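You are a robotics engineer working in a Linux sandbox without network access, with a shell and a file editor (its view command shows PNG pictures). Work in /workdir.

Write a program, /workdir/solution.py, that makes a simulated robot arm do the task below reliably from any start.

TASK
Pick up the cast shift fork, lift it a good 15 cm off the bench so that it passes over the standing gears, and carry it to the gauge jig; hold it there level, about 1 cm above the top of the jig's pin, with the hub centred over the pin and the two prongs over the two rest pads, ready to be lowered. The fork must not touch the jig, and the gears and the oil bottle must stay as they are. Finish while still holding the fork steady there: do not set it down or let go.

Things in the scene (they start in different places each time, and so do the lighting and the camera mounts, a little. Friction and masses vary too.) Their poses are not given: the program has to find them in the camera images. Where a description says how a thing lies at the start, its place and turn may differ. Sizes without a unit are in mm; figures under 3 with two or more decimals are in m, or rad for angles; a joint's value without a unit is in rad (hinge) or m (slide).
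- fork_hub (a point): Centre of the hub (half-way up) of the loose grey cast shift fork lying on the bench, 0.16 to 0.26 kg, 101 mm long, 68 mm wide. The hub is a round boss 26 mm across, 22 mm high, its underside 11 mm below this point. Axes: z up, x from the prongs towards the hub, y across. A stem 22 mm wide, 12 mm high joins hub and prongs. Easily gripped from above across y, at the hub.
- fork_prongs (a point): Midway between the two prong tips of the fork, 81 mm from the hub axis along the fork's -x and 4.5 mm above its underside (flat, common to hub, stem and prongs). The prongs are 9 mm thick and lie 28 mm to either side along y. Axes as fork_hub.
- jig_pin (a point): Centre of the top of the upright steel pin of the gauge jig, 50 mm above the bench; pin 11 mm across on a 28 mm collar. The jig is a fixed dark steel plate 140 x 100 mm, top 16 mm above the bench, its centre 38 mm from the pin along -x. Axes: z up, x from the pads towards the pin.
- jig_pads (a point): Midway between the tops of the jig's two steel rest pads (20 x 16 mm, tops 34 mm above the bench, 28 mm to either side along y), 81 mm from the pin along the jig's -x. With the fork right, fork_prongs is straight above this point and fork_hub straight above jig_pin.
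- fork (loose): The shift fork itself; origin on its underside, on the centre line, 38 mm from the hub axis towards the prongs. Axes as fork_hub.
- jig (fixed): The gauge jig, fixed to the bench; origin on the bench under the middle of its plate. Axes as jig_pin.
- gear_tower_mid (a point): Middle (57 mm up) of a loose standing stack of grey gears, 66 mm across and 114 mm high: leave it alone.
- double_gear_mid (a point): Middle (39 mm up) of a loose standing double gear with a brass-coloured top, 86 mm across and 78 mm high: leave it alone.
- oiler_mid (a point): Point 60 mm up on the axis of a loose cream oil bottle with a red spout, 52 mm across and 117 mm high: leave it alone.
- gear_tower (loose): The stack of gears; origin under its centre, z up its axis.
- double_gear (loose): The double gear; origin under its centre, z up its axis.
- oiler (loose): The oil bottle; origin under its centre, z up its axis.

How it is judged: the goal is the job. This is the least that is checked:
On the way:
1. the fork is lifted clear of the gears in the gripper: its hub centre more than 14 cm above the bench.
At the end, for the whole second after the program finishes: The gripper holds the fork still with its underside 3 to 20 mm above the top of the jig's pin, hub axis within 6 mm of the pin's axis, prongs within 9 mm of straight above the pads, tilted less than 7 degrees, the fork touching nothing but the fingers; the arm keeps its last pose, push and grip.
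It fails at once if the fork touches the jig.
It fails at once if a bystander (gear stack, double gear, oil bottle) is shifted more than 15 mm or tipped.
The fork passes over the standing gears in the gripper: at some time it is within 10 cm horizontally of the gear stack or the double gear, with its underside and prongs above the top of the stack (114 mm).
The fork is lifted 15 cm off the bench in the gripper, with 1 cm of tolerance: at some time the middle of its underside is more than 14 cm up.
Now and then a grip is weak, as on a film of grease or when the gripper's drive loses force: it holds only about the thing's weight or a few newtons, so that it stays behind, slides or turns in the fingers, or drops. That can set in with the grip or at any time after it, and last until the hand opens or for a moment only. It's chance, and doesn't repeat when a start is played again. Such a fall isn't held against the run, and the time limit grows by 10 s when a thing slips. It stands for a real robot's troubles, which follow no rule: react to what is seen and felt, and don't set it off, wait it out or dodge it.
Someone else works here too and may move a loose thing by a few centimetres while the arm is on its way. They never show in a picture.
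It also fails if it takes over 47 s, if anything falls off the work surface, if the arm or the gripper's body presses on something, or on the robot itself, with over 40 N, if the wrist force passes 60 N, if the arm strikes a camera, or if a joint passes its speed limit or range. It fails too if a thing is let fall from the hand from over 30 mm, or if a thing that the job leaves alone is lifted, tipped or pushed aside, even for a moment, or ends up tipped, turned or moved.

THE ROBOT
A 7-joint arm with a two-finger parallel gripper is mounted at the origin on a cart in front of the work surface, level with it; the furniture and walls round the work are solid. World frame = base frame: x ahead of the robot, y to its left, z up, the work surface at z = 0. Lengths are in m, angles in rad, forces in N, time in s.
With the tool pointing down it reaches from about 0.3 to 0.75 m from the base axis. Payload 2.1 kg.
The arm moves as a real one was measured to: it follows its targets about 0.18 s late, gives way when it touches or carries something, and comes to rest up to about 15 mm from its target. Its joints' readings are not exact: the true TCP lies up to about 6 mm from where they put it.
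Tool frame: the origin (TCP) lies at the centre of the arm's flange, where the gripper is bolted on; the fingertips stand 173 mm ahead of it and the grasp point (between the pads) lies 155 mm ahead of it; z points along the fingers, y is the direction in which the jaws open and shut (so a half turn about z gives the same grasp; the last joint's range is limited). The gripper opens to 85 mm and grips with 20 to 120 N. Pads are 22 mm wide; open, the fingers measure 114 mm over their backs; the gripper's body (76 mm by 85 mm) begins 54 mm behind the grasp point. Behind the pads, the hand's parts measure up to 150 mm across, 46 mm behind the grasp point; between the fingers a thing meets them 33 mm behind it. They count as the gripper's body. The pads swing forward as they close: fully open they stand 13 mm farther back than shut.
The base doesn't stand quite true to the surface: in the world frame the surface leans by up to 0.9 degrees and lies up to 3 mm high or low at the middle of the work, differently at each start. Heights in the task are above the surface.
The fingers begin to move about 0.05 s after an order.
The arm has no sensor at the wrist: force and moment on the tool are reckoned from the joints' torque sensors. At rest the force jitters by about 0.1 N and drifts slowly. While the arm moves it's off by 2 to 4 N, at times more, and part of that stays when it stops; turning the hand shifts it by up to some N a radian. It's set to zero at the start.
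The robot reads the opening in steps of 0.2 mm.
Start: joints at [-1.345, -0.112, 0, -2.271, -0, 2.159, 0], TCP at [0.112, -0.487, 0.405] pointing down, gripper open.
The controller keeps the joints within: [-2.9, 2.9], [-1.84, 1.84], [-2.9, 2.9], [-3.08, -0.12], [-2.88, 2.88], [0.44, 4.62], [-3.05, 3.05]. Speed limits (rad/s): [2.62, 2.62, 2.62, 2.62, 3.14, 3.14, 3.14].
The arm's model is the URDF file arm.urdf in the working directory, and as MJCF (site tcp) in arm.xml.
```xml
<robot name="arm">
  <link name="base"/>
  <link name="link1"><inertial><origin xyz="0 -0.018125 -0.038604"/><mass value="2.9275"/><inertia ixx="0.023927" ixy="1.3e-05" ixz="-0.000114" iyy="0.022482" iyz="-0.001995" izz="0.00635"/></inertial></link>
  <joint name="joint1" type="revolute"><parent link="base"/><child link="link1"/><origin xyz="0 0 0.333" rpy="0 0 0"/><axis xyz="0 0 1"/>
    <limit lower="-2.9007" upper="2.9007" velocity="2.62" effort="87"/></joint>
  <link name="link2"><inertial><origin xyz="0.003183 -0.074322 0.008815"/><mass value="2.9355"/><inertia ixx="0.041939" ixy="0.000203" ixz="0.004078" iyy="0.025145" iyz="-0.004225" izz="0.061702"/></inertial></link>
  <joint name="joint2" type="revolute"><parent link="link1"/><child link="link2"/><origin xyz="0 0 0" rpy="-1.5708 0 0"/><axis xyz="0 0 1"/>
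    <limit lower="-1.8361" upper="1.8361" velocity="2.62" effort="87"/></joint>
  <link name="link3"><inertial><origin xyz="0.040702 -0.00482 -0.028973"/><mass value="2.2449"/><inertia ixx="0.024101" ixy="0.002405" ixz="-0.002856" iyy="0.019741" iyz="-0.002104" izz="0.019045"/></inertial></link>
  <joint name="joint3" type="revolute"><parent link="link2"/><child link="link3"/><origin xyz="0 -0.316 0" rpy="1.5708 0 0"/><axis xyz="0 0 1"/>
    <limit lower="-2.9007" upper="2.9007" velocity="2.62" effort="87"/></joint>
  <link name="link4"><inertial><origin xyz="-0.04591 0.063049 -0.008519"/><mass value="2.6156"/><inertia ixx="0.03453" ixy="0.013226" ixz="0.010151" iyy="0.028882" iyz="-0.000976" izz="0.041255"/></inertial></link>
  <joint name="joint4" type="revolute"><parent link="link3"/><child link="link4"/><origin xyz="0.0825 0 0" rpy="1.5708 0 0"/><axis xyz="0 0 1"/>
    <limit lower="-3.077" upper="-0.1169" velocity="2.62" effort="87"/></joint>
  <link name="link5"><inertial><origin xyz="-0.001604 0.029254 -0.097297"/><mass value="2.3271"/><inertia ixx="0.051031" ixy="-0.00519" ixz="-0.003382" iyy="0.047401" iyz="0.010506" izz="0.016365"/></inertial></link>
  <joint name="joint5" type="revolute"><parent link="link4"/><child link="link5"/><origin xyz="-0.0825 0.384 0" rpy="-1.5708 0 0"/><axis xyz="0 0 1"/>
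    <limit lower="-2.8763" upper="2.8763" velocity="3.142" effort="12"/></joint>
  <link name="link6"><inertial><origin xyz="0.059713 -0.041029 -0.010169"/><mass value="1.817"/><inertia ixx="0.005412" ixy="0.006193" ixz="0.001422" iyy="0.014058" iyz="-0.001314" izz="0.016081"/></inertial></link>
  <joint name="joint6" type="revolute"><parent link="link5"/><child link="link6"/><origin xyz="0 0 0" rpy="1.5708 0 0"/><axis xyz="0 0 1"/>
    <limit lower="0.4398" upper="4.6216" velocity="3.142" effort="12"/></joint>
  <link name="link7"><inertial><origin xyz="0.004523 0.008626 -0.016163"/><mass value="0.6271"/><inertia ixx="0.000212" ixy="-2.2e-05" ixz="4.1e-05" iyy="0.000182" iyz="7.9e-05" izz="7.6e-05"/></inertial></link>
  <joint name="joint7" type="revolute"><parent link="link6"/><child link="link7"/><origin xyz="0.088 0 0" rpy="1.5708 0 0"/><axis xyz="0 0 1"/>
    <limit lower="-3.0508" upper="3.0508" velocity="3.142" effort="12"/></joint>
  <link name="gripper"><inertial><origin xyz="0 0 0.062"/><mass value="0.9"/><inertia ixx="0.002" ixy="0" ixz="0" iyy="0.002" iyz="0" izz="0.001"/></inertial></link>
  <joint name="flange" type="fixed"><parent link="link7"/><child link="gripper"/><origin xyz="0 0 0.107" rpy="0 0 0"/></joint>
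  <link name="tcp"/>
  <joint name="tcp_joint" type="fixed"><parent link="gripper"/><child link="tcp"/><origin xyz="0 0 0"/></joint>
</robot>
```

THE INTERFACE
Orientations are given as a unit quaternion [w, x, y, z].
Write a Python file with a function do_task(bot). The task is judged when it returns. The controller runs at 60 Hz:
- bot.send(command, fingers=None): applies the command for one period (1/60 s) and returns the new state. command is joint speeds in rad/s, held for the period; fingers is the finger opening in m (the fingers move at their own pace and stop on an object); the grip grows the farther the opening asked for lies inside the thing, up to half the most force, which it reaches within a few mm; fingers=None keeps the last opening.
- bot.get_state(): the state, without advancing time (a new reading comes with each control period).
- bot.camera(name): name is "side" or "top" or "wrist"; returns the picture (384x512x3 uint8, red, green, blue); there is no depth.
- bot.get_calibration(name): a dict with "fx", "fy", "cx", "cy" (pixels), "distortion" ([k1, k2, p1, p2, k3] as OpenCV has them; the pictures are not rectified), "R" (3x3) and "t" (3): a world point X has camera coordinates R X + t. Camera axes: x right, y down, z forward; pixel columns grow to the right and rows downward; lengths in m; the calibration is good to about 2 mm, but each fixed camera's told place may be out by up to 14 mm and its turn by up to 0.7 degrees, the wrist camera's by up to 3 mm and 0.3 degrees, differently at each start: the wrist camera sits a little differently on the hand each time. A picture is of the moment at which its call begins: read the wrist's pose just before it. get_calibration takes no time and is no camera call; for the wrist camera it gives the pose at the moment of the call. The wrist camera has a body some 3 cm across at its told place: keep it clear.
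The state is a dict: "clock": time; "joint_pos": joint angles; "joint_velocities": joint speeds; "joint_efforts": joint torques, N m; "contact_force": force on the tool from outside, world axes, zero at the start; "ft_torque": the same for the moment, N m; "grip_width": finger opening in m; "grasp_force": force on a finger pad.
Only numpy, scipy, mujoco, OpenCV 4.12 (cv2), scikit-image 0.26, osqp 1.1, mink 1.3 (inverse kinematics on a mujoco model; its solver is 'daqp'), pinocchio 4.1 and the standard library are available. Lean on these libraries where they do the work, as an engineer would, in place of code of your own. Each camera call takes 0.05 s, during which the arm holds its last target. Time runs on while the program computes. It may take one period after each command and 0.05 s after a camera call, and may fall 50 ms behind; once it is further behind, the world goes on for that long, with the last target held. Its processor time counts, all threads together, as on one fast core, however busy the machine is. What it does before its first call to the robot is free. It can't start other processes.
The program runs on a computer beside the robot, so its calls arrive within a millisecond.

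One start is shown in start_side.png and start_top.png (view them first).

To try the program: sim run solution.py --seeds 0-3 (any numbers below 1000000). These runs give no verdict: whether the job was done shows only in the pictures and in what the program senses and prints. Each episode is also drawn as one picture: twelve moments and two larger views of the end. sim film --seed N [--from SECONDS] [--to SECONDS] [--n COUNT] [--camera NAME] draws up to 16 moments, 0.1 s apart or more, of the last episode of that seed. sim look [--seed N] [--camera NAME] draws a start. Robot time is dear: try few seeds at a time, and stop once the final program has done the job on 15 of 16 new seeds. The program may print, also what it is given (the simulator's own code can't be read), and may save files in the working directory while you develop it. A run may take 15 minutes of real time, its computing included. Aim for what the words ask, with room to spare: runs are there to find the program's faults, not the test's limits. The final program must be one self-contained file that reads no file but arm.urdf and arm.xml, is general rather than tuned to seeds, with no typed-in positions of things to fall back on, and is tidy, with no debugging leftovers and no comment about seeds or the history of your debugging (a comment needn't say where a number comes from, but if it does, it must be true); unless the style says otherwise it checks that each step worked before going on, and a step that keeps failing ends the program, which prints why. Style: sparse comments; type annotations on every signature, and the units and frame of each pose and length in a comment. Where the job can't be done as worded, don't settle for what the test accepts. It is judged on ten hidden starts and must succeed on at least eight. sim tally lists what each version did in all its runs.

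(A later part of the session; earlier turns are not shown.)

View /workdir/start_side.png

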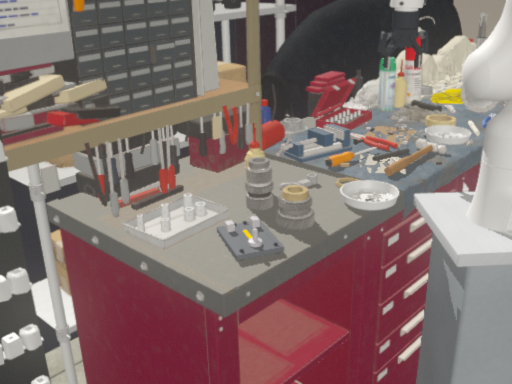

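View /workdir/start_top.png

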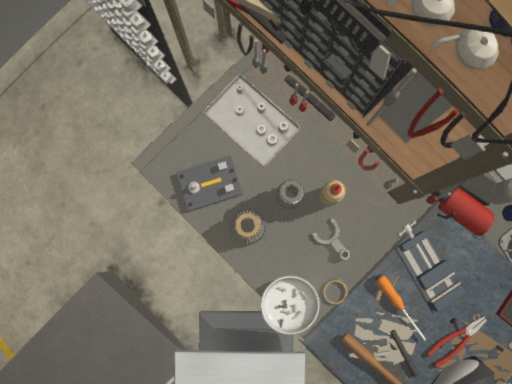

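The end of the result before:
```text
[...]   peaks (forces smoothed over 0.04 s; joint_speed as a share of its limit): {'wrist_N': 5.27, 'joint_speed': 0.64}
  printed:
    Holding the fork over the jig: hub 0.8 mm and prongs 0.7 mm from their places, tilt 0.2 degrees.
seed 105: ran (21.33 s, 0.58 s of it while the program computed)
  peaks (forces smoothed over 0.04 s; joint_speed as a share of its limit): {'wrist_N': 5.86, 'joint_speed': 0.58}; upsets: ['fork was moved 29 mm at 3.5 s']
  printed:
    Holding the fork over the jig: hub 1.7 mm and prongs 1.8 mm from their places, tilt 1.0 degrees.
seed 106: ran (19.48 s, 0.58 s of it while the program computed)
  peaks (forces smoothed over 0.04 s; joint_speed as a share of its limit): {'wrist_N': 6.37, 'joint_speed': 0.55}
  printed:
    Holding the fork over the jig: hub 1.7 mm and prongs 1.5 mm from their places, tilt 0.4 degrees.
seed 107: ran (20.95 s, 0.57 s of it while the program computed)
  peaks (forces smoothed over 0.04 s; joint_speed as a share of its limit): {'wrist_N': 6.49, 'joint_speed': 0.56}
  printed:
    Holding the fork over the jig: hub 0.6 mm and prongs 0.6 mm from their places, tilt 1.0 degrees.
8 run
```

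```bash
cd /workdir; sim run solution.py --seeds 108-115 | grep -v drawn; python3 -c "
import cv2,glob,numpy as np
T=[]
for s in range(100,116):
    i=cv2.imread(glob.glob(f'pics/film_*_{s}.png')[-1]);T.append(np.hstack([cv2.resize(i[675:,:600],(360,270)),cv2.resize(i[500:635,60:210],(300,270),interpolation=cv2.INTER_CUBIC)]))
T+=[T[0]*0]*2
cv2.imwrite('m.png',np.vstack([np.hstack(T[i:i+3]) for i in range(0,18,3)]))"
```

View /workdir/m.png

```bash
cd /workdir; sed -n '1,45p;/^# -* task/,$p' solution.py; python3 -m pyflakes solution.py
```

```text
seed 108: ran (21.31 s, 0.62 s of it while the program computed)
  peaks (forces smoothed over 0.04 s; joint_speed as a share of its limit): {'wrist_N': 6.48, 'joint_speed': 0.55}; upsets: ['fork was moved 27 mm at 3.6 s']
  printed:
    Holding the fork over the jig: hub 1.1 mm and prongs 1.0 mm from their places, tilt 0.9 degrees.
seed 109: ran (36.11 s, 0.61 s of it while the program computed)
  peaks (forces smoothed over 0.04 s; joint_speed as a share of its limit): {'wrist_N': 9.01, 'joint_speed': 0.63}
  printed:
    Attempt 1 failed at 14.9 s: the fork is not seen in the fingers.
    Holding the fork over the jig: hub 1.7 mm and prongs 1.4 mm from their places, tilt 0.9 degrees.
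seed 110: ran (19.56 s, 0.56 s of it while the program computed)
  peaks (forces smoothed over 0.04 s; joint_speed as a share of its limit): {'wrist_N': 8.06, 'joint_speed': 0.62}
  printed:
    Holding the fork over the jig: hub 1.9 mm and prongs 1.4 mm from their places, tilt 0.3 degrees.
seed 111: ran (20.83 s, 0.57 s of it while the program computed)
  peaks (forces smoothed over 0.04 s; joint_speed as a share of its limit): {'wrist_N': 6.22, 'joint_speed': 0.64}
  printed:
    Holding the fork over the jig: hub 2.1 mm and prongs 1.9 mm from their places, tilt 0.9 degrees.
seed 112: ran (19.47 s, 0.54 s of it while the program computed)
  peaks (forces smoothed over 0.04 s; joint_speed as a share of its limit): {'wrist_N': 5.36, 'joint_speed': 0.58}
  printed:
    Holding the fork over the jig: hub 1.4 mm and prongs 1.2 mm from their places, tilt 1.0 degrees.
seed 113: ran (31.54 s, 0.72 s of it while the program computed)
  peaks (forces smoothed over 0.04 s; joint_speed as a share of its limit): {'wrist_N': 8.95, 'joint_speed': 0.55}
  printed:
    Attempt 1 failed at 9.5 s: the grip has lost its force.
    While putting the fork back, it slipped out of the fingers.
    Holding the fork over the jig: hub 2.2 mm and prongs 1.8 mm from their places, tilt 0.3 degrees.
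seed 114: ran (18.59 s, 0.66 s of it while the program computed)
  peaks (forces smoothed over 0.04 s; joint_speed as a share of its limit): {'wrist_N': 10.39, 'joint_speed': 0.55}
  printed:
    Holding the fork over the jig: hub 2.0 mm and prongs 1.7 mm from their places, tilt 1.2 degrees.
seed 115: ran (33.17 s, 0.62 s of it while the program computed)
  peaks (forces smoothed over 0.04 s; joint_speed as a share of its limit): {'wrist_N': 10.04, 'joint_speed': 0.62}
  printed:
    Attempt 1 failed at 10.4 s: the grip has lost its force.
    While putting the fork back, it slipped out of the fingers.
    Holding the fork over the jig: hub 1.0 mm and prongs 1.0 mm from their places, tilt 0.7 degrees.
8 run
```

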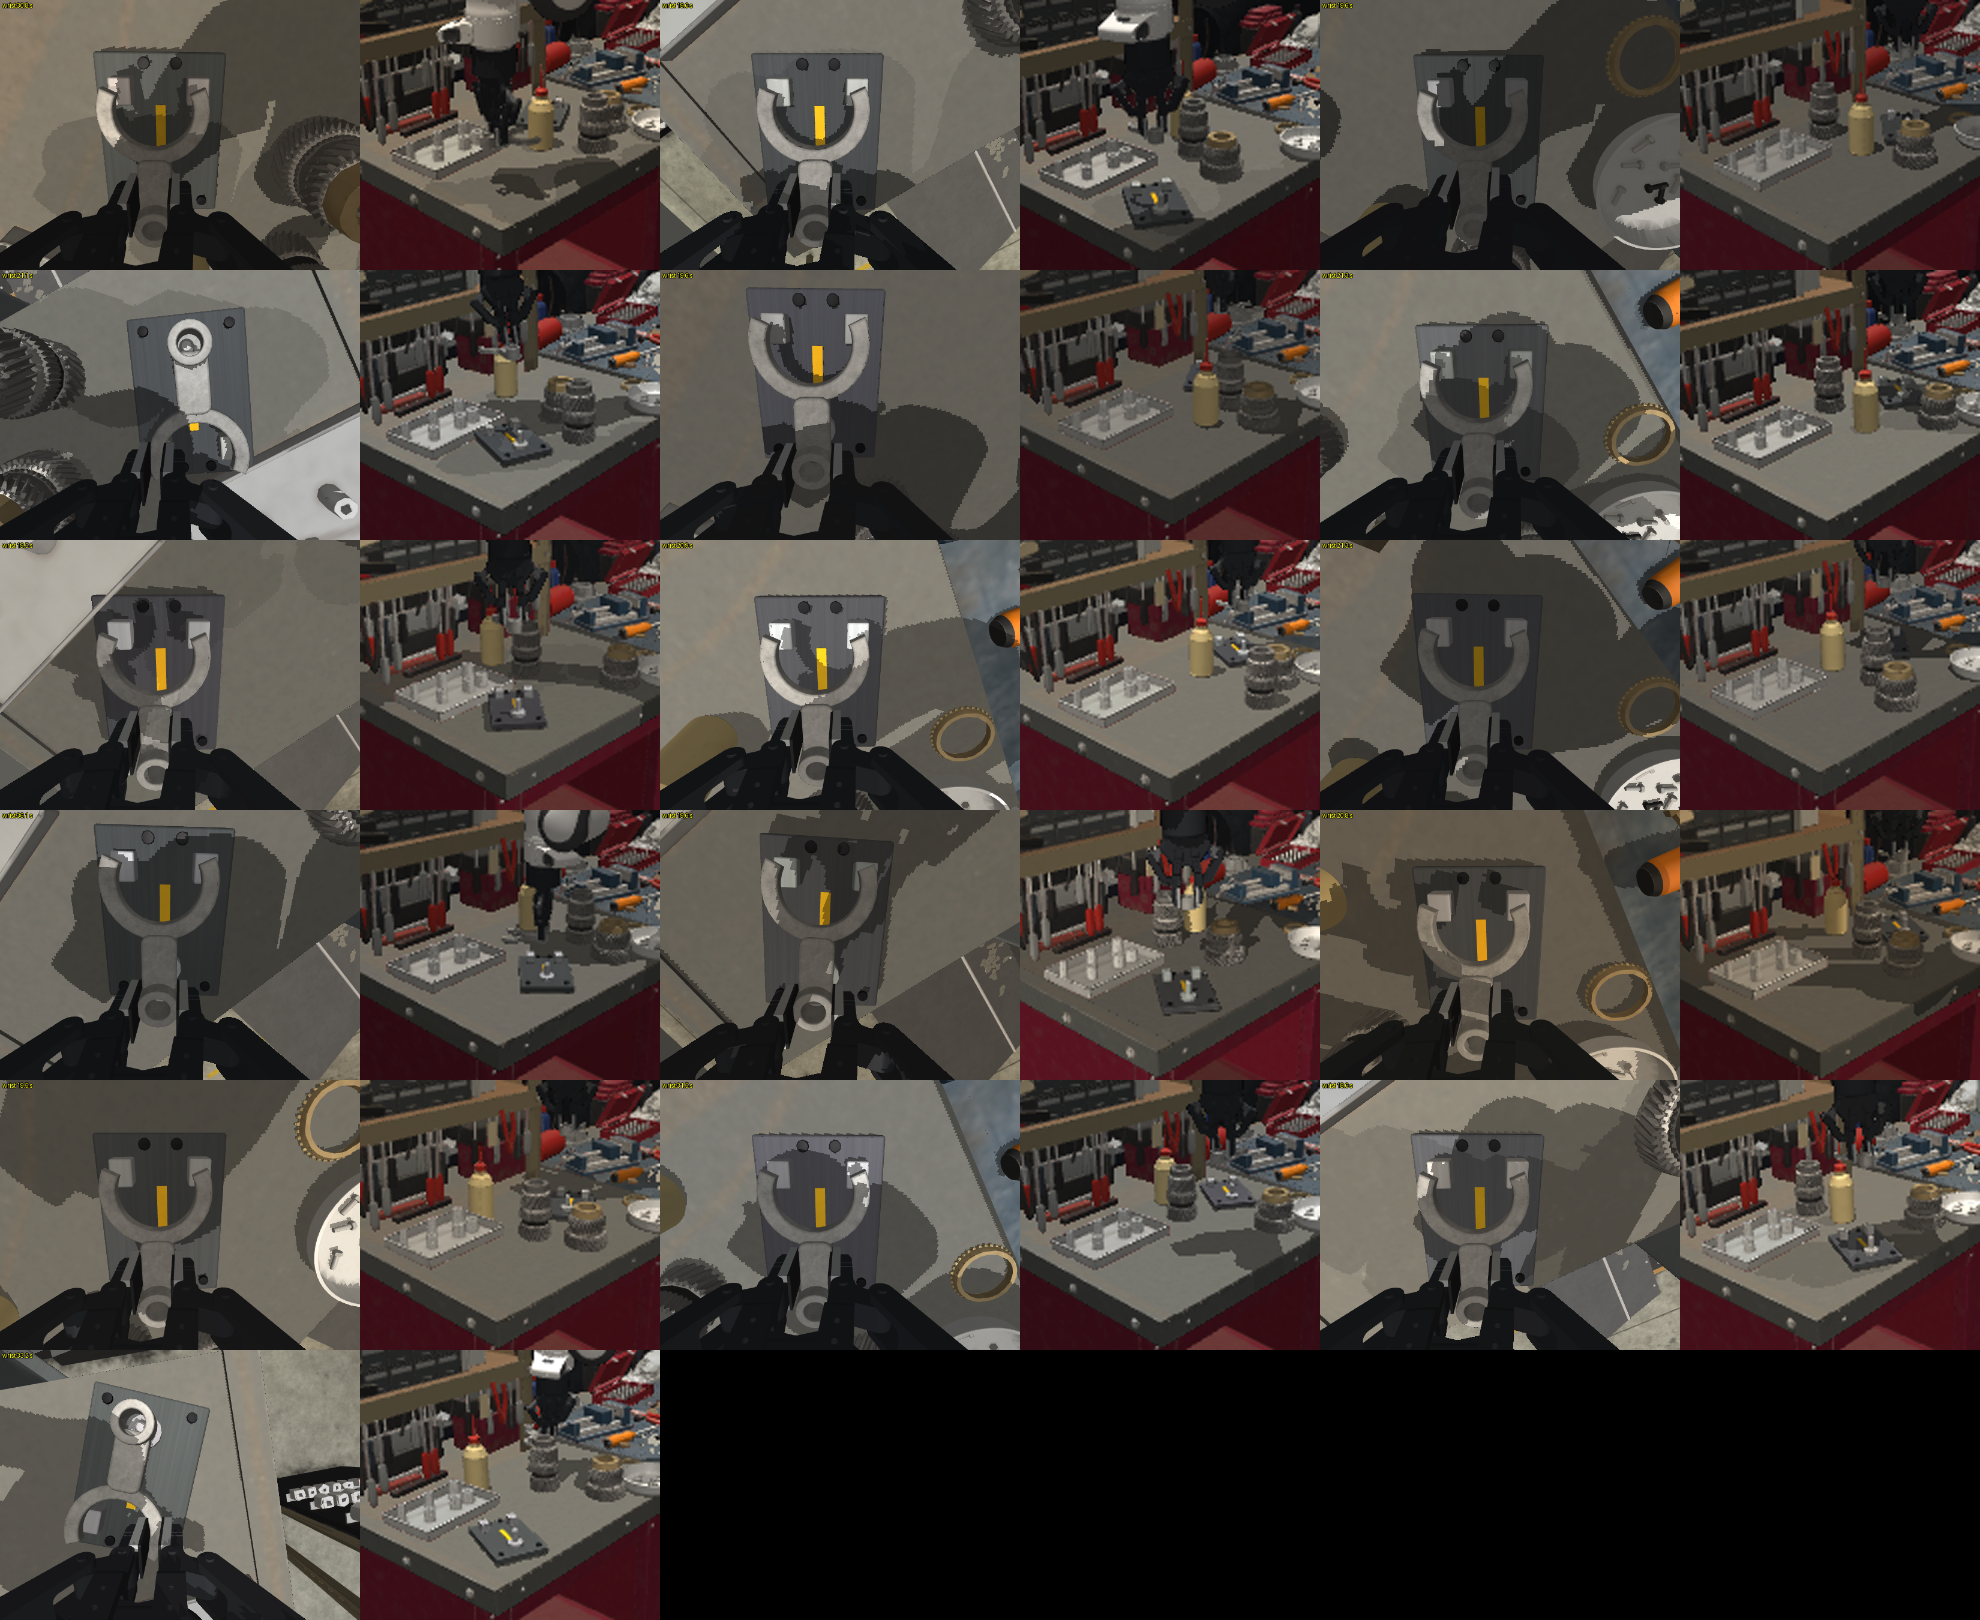

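```text
"""Carry the shift fork over the gears and hold it level above the gauge jig.

Units are m, rad, s and N unless marked. A pose is a 4x4 matrix. Frames:
world = robot base; tool = flange, z along the fingers, y along the jaws' travel;
fork = underside on the hub axis; jig = bench on the pin axis; bystander = bench on its axis.
"""
from collections import deque
from dataclasses import dataclass
from itertools import product
from typing import Any, Optional, Sequence

import cv2
import mujoco
import numpy as np
from scipy.interpolate import CubicSpline, PchipInterpolator
from scipy.spatial.transform import Rotation

Array = np.ndarray
cv2.setNumThreads(1)

DT = 1 / 60
ATTEMPTS = 4
OPENING = 0.044  # m between the pads on the approach
EMPTY = 0.004  # m: below this opening nothing is between the pads
PINCH = np.array([0.0, 0.0, 0.165])  # m, tool frame: where the fork is held
TIP_GAP = 0.002  # m, fingertips above the bench at the grip
HOVER = 0.035  # m, world z above the grip pose
SURVEY_HEIGHT = 0.49  # m, world z of the flange
CARRY_HEIGHT = 0.185  # m, fork underside above the bench; also clears the oil spout
HOLD_HEIGHT = 0.050 + 0.0105  # m, jig frame: fork underside over the pin's top
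STEM = (-0.025, 0.0, 0.0)  # m, fork frame: where the pads fit between hub and prongs
RING_X, RING_RADIUS = -0.0735, 0.0285  # m, fork frame: the arc that forms the prongs
PRONGS = np.array([-0.081, 0.0, 0.0])  # m, fork frame
BENCH_MIDDLE, BENCH_REACH = (0.53, 0.0), (0.22, 0.32)  # m, world xy: the area searched
SHELF_NORMAL, SHELF_OFFSET = np.array([0.727, -0.686, 0.0]), 0.615  # m, world: keep-out plane
# Upright cylinders (radius, height), m, bystander frame.
BYSTANDERS = {"gear stack": [(0.033, 0.114)], "double gear": [(0.043, 0.078)],
              "oil bottle": [(0.026, 0.117), (0.008, 0.175)]}


class Fault(Exception):
    """A step did not work."""


# ---------------------------------------------------------------- geometry
# ---------------------------------------------------------------- task

def grip_pose(site: Array, pitch: float) -> Array:
    # Tool pose (m, fork frame) for a grip across a site's y axis, leaning by pitch (rad) towards its x axis.
    height = TIP_GAP + 0.011 * abs(np.sin(pitch))
    tips = pose(((height - 0.009) * np.tan(pitch), 0, height), (0, pitch, 0))
    return site @ tips @ pose((0, 0, tip_reach(0.018)), (np.pi, 0, 0))


def prong_site(angle: float) -> Array:
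    # Pose (m, fork frame) on the prongs' ring at angle (rad) from the stem, with the camera on the hub's side.
    return pose((RING_X, 0, 0), (0, 0, angle)) @ pose((RING_RADIUS, 0, 0), (0, 0, np.copysign(np.pi / 2, angle)))


def choose_grip(scene: dict[str, Array]) -> Array:
    """Grip the stem upright, near the centre of mass, unless neighbours call for a lean, the hub or a prong."""
    # scene holds world poses; the result is the tool pose in the fork frame (m).
    options = [(pose(STEM), pitch, 0.0) for pitch in np.radians([0, 10, -10, 18, -18])]
    options += [(pose(), pitch, 0.003) for pitch in np.radians([0, 10, -10, 20, -20, 30, -30])]
    options += [(prong_site(angle), pitch, 0.012)
                for angle, pitch in np.radians(list(product([80, -80, 55, -55], [0, 10, -10])))]
    ranked = []
    for site, pitch, penalty in options:
        grip = grip_pose(site, pitch)
        gap = min(hand_gap(fork @ grip, scene) for fork in (scene["fork"], raised(scene["jig"], HOLD_HEIGHT)))
        ranked.append((min(gap, 0.014) - 0.02 * abs(pitch) - penalty + 2 * min(gap - 0.004, 0), gap, grip))
    _, gap, grip = ranked[int(np.argmax([merit for merit, _, _ in ranked]))]
    if gap < 0:
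        raise Fault("there is no room for the hand beside the fork")
    return grip


class Job:
    def __init__(self, bot: Any) -> None:
        self.arm = Arm(bot)
        self.home = self.arm.goal()  # world pose (m), clear of the top camera's view of the work
        self.scene: dict[str, Array] = {}  # world poses (m) of the things on the bench
        self.in_hand = np.eye(4)  # fork pose (m) in the tool frame, as last seen
        self.as_gripped = np.eye(4)  # the same when the fingers closed
        self.grip: Optional[Array] = None  # tool pose (m) in the fork frame, once the hand has reached the fork

    def rise(self) -> None:
        height = CARRY_HEIGHT + 0.005 - apply(self.arm.goal(), PINCH)[2]  # m, world z
        if height > 0.01:
            self.arm.move(raised(self.arm.goal(), height), 0.35)

    def update_scene(self, from_top: bool = False) -> None:
        """Look again with the wrist camera; things out of sight inherit the correction of the others."""
        self.arm.settle(0.004)
        view, scene = self.arm.look(), self.scene
        seen = {"fork": find(view, "fork", scene["fork"], np.pi)}
        for name in BYSTANDERS:
            guess = np.r_[scene[name][:2, 3], seen["fork"][2, 3]]  # m, world
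            taken = [frame[:3, 3] for other, frame in scene.items() if other != name]
            found, score = view.locate(name, guess, (0.06, 0.06), [0.0], taken)
            if score > 0.55:
                seen[name] = found
        shifts = [(seen[name] - scene[name])[:3, 3] for name in seen]  # m, world; the fork's comes first
        offset = pose(np.median(shifts[1:] or shifts, axis=0)) if from_top else pose()
        scene.update({name: seen.get(name, offset @ frame) for name, frame in scene.items()})

    def approach(self, from_top: bool) -> Array:
        # Bring the open fingers just above the fork; returns the tool pose (m) for the grip, fork frame.
        arm, scene = self.arm, self.scene
        lookout = scene["fork"] @ grip_pose(pose(STEM), 0.0)  # world pose (m)
        lookout[2, 3] = SURVEY_HEIGHT
        wrist = wrap(yaw_of(lookout) - np.arctan2(lookout[1, 3], lookout[0, 3]))
        lookout = lookout @ pose(rotvec=(0, 0, wrist - np.clip(wrist, -2.75, 2.75)))
        arm.fingers = 0.085
        arm.transit(pose(min(0.0, shelf_gap(lookout) - 0.025) * SHELF_NORMAL) @ lookout, 0.6)
        self.update_scene(from_top)
        for _ in range(4):
            grip = choose_grip(scene)
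            arm.transit(raised(scene["fork"] @ grip, CARRY_HEIGHT), 0.35)
            planned = scene["fork"]
            self.update_scene()
            if not near(planned, scene["fork"], 0.01, 0.1) or hand_gap(scene["fork"] @ grip, scene) < 0:
                continue
            if self.hover(grip):
                return grip
        raise Fault("the fork keeps moving")

    def hover(self, grip: Array) -> bool:
        """Look from just above the grip, and back off if the fork no longer lies there."""
        # grip is the tool pose (m) in the fork frame.
        arm, planned = self.arm, self.scene["fork"]
        arm.fingers = OPENING
        arm.move(raised(planned @ grip, HOVER), 0.2)
        arm.settle(0.002)
        fork = self.scene["fork"] = find(arm.look(), "fork", planned, np.pi)
        if near(planned, fork, 0.012, 0.12) and hand_gap(fork @ grip, self.scene) > -0.003:
            return True
        self.rise()
        return False

    def grasp(self, grip: Array) -> None:
        # grip is the tool pose (m) in the fork frame.
        arm, fork = self.arm, self.scene["fork"]
        arm.move(raised(fork @ grip, 0.006), 0.08)
        arm.settle(0.001)
        seen, support = arm.look().refine("fork", fork, ON_BENCH)
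        if support < MIN_SUPPORT or not near(seen, fork, 0.005, 0.08):
            raise Fault("the fork is not between the fingers")
        contact = arm.touch_down(0.028, 0.015, 3.0)
        if contact is None or contact[2, 3] - (fork @ grip)[2, 3] > 0.003:
            raise Fault("the fingertips did not find the bench beside the fork")
        arm.move(raised(contact, TIP_GAP + tip_reach(0.018) - tip_reach(OPENING)), 0.05)
        arm.set_fingers(0.0)
        if not EMPTY < arm.state["grip_width"] < 0.03:
            raise Fault("the fingers did not close on the fork")
        arm.holding = True
        self.in_hand = np.linalg.inv(arm.tool()) @ seen
        self.track_fork()
        self.as_gripped = self.in_hand

    def track_fork(self) -> View:
        # Measure the fork in the hand; returns the picture with the fork masked out.
        view, tool = self.arm.look(), self.arm.tool()
        fork, support = view.refine("fork", tool @ self.in_hand, IN_HAND, (3, 2, 2))
        if support < 0.8:
            for pitch in (0.0, 0.15, -0.15, 0.35, -0.35):
                turned = pose(PINCH, (0, pitch, 0)) @ pose(-PINCH) @ self.in_hand
                other, fit = view.refine("fork", tool @ turned, IN_HAND, (12, 7, 4, 3, 2))
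                if fit > support:
                    fork, support = other, fit
        if support < MIN_SUPPORT:
            raise Fault("the fork is not seen in the fingers")
        self.in_hand = np.linalg.inv(tool) @ fork
        view.hide(fork, FORK_BOXES)
        return view

    def check_grip(self, at_jig: bool = False) -> View:
        """At the jig the hand may make up for a small turn of the fork, if there is room."""
        view = self.track_fork()
        slip = np.linalg.norm(apply(self.in_hand @ np.linalg.inv(self.as_gripped), PINCH) - PINCH)  # m, tool frame
        turn = np.linalg.norm(turn_between(self.as_gripped, self.in_hand))
        can_level = at_jig and turn < 0.35 and hand_gap(self.tool_over_jig(HOLD_HEIGHT), self.scene) > 0.004
        if slip > 0.005 or (turn > 0.12 and not can_level):
            raise Fault("the fork has moved in the fingers")
        return view

    def lift(self) -> None:
        arm, start = self.arm, self.arm.goal()
        arm.move(raised(start, 0.015), 0.08)
        arm.wait(0.25)
        self.check_grip()
        arm.move(raised(start, CARRY_HEIGHT), 0.25)
        arm.wait(0.2)
        self.check_grip()
        if (arm.tool() @ self.in_hand)[2, 3] - self.scene["fork"][2, 3] < 0.16:
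            raise Fault("the fork is not high enough to pass the gears")

    def tool_over_jig(self, height: float) -> Array:
        # World pose (m) of the tool that holds the fork level at height (m, jig frame).
        return raised(self.scene["jig"], height) @ np.linalg.inv(self.in_hand)

    def carry(self) -> None:
        goal = self.tool_over_jig(CARRY_HEIGHT)
        ends = np.array([apply(self.arm.goal(), PINCH), apply(goal, PINCH)])  # m, world
        gears = [np.r_[self.scene[name][:2, 3], ends[:, 2].mean()] for name in ("gear stack", "double gear")]
        costs = [np.linalg.norm(ends - gear, axis=1).sum() + 10 * max(0, gear @ SHELF_NORMAL + 0.12 - SHELF_OFFSET)
                 for gear in gears]
        self.arm.transit(goal, 0.3, gears[int(np.argmin(costs))])
        self.arm.settle(0.003)
        self.scene["jig"] = find(self.check_grip(at_jig=True), "jig", self.scene["jig"], 0.18)

    def sight_jig(self) -> Array:
        # Fork pose (m) in the jig frame, both from one picture so that calibration errors cancel.
        jig, support = self.check_grip(at_jig=True).refine("jig", self.scene["jig"], ON_BENCH)
        if support < MIN_SUPPORT or not near(jig, self.scene["jig"], 0.008, 0.06):
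            raise Fault("the jig is not seen under the fork")
        self.scene["jig"] = levelled(jig)
        return np.linalg.inv(jig) @ self.arm.tool() @ self.in_hand

    def present(self) -> None:
        arm = self.arm
        arm.move(self.tool_over_jig(HOLD_HEIGHT + 0.035), 0.2)
        arm.settle(0.002)
        fork = self.sight_jig()
        for tolerance in np.linspace(0.002, 0.004, 12):  # m
            if not near(arm.goal() @ self.in_hand, raised(self.scene["jig"], HOLD_HEIGHT), 0.0012, 0.025):
                arm.move(self.tool_over_jig(HOLD_HEIGHT), 0.05)
                arm.settle(0.001)
                fork = self.sight_jig()
            arm.wait(0.3)
            before, fork = fork, self.sight_jig()
            hub_error = np.linalg.norm(fork[:3, 3] - (0, 0, HOLD_HEIGHT))  # m, jig frame
            prong_error = np.linalg.norm((apply(fork, PRONGS) - PRONGS)[:2])  # m, jig frame
            steady = near(before, fork, 0.0008, 0.02) and arm.weak_time == 0
            if steady and max(hub_error, prong_error) < tolerance and tilt_of(fork) < 0.06:
                print(f"Holding the fork over the jig: hub {hub_error * 1000:.1f} mm and prongs "
                      f"{prong_error * 1000:.1f} mm from their places, tilt {np.degrees(tilt_of(fork)):.1f} degrees.")
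                return
        raise Fault("the fork does not come to rest over the jig")

    def over_pickup(self) -> bool:
        if self.grip is None:
            return False
        offset = apply(self.arm.goal(), PINCH) - apply(self.scene["fork"] @ self.grip, PINCH)  # m, world
        return bool(np.linalg.norm(offset[:2]) < 0.01)

    def put_back(self) -> None:
        """Return a badly held fork to where it lay, lowering it until the bench takes it."""
        arm, place = self.arm, self.scene["fork"] @ self.grip  # world pose (m) of the tool
        if not self.over_pickup():
            self.rise()
            arm.transit(raised(place, CARRY_HEIGHT), 0.3)
        if arm.state["grip_width"] > EMPTY:
            arm.move(raised(place, min(0.06, arm.goal()[2, 3] - place[2, 3])), 0.2)
        if arm.state["grip_width"] < EMPTY:
            self.rise()
            raise Fault("it slipped out of the fingers")
        arm.touch_down(arm.goal()[2, 3] - place[2, 3] + 0.003, 0.035, 8.0)
        arm.wait(0.2)

    def recover(self) -> None:
        arm = self.arm
        held, arm.holding = arm.holding and arm.state["grip_width"] > EMPTY, False
        if held:
            try:
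                self.put_back()
            except Fault as fault:
                print(f"While putting the fork back, {fault}.")
                if arm.state["grip_width"] > EMPTY and apply(arm.tool(), PINCH)[2] > 0.07:
                    arm.holding = True
                    raise Fault("the fork cannot be set down safely") from fault
        arm.set_fingers(OPENING)
        if not self.over_pickup():
            self.scene, self.grip = {}, None
            self.rise()
            arm.transit(self.home, 0.6)

    def attempt(self) -> None:
        grip, self.grip = self.grip, None
        if grip is None:
            self.scene = survey_bench(self.arm.bot)
            grip = self.approach(from_top=True)
        elif apply(self.arm.goal(), PINCH)[2] > 0.06 or not self.hover(grip):
            self.rise()
            grip = self.approach(from_top=False)
        self.grip = grip
        self.grasp(grip)
        self.lift()
        self.carry()
        self.present()


def do_task(bot: Any) -> None:
    job = Job(bot)
    for number in range(ATTEMPTS):
        try:
            if number:
                job.recover()
            job.attempt()
            return
        except Fault as fault:
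            print(f"Attempt {number + 1} failed at {job.arm.state['clock']:.1f} s: {fault}.")
    print("Giving up: the job is not done.")
solution.py:8:1: 'dataclasses.dataclass' imported but unused
```

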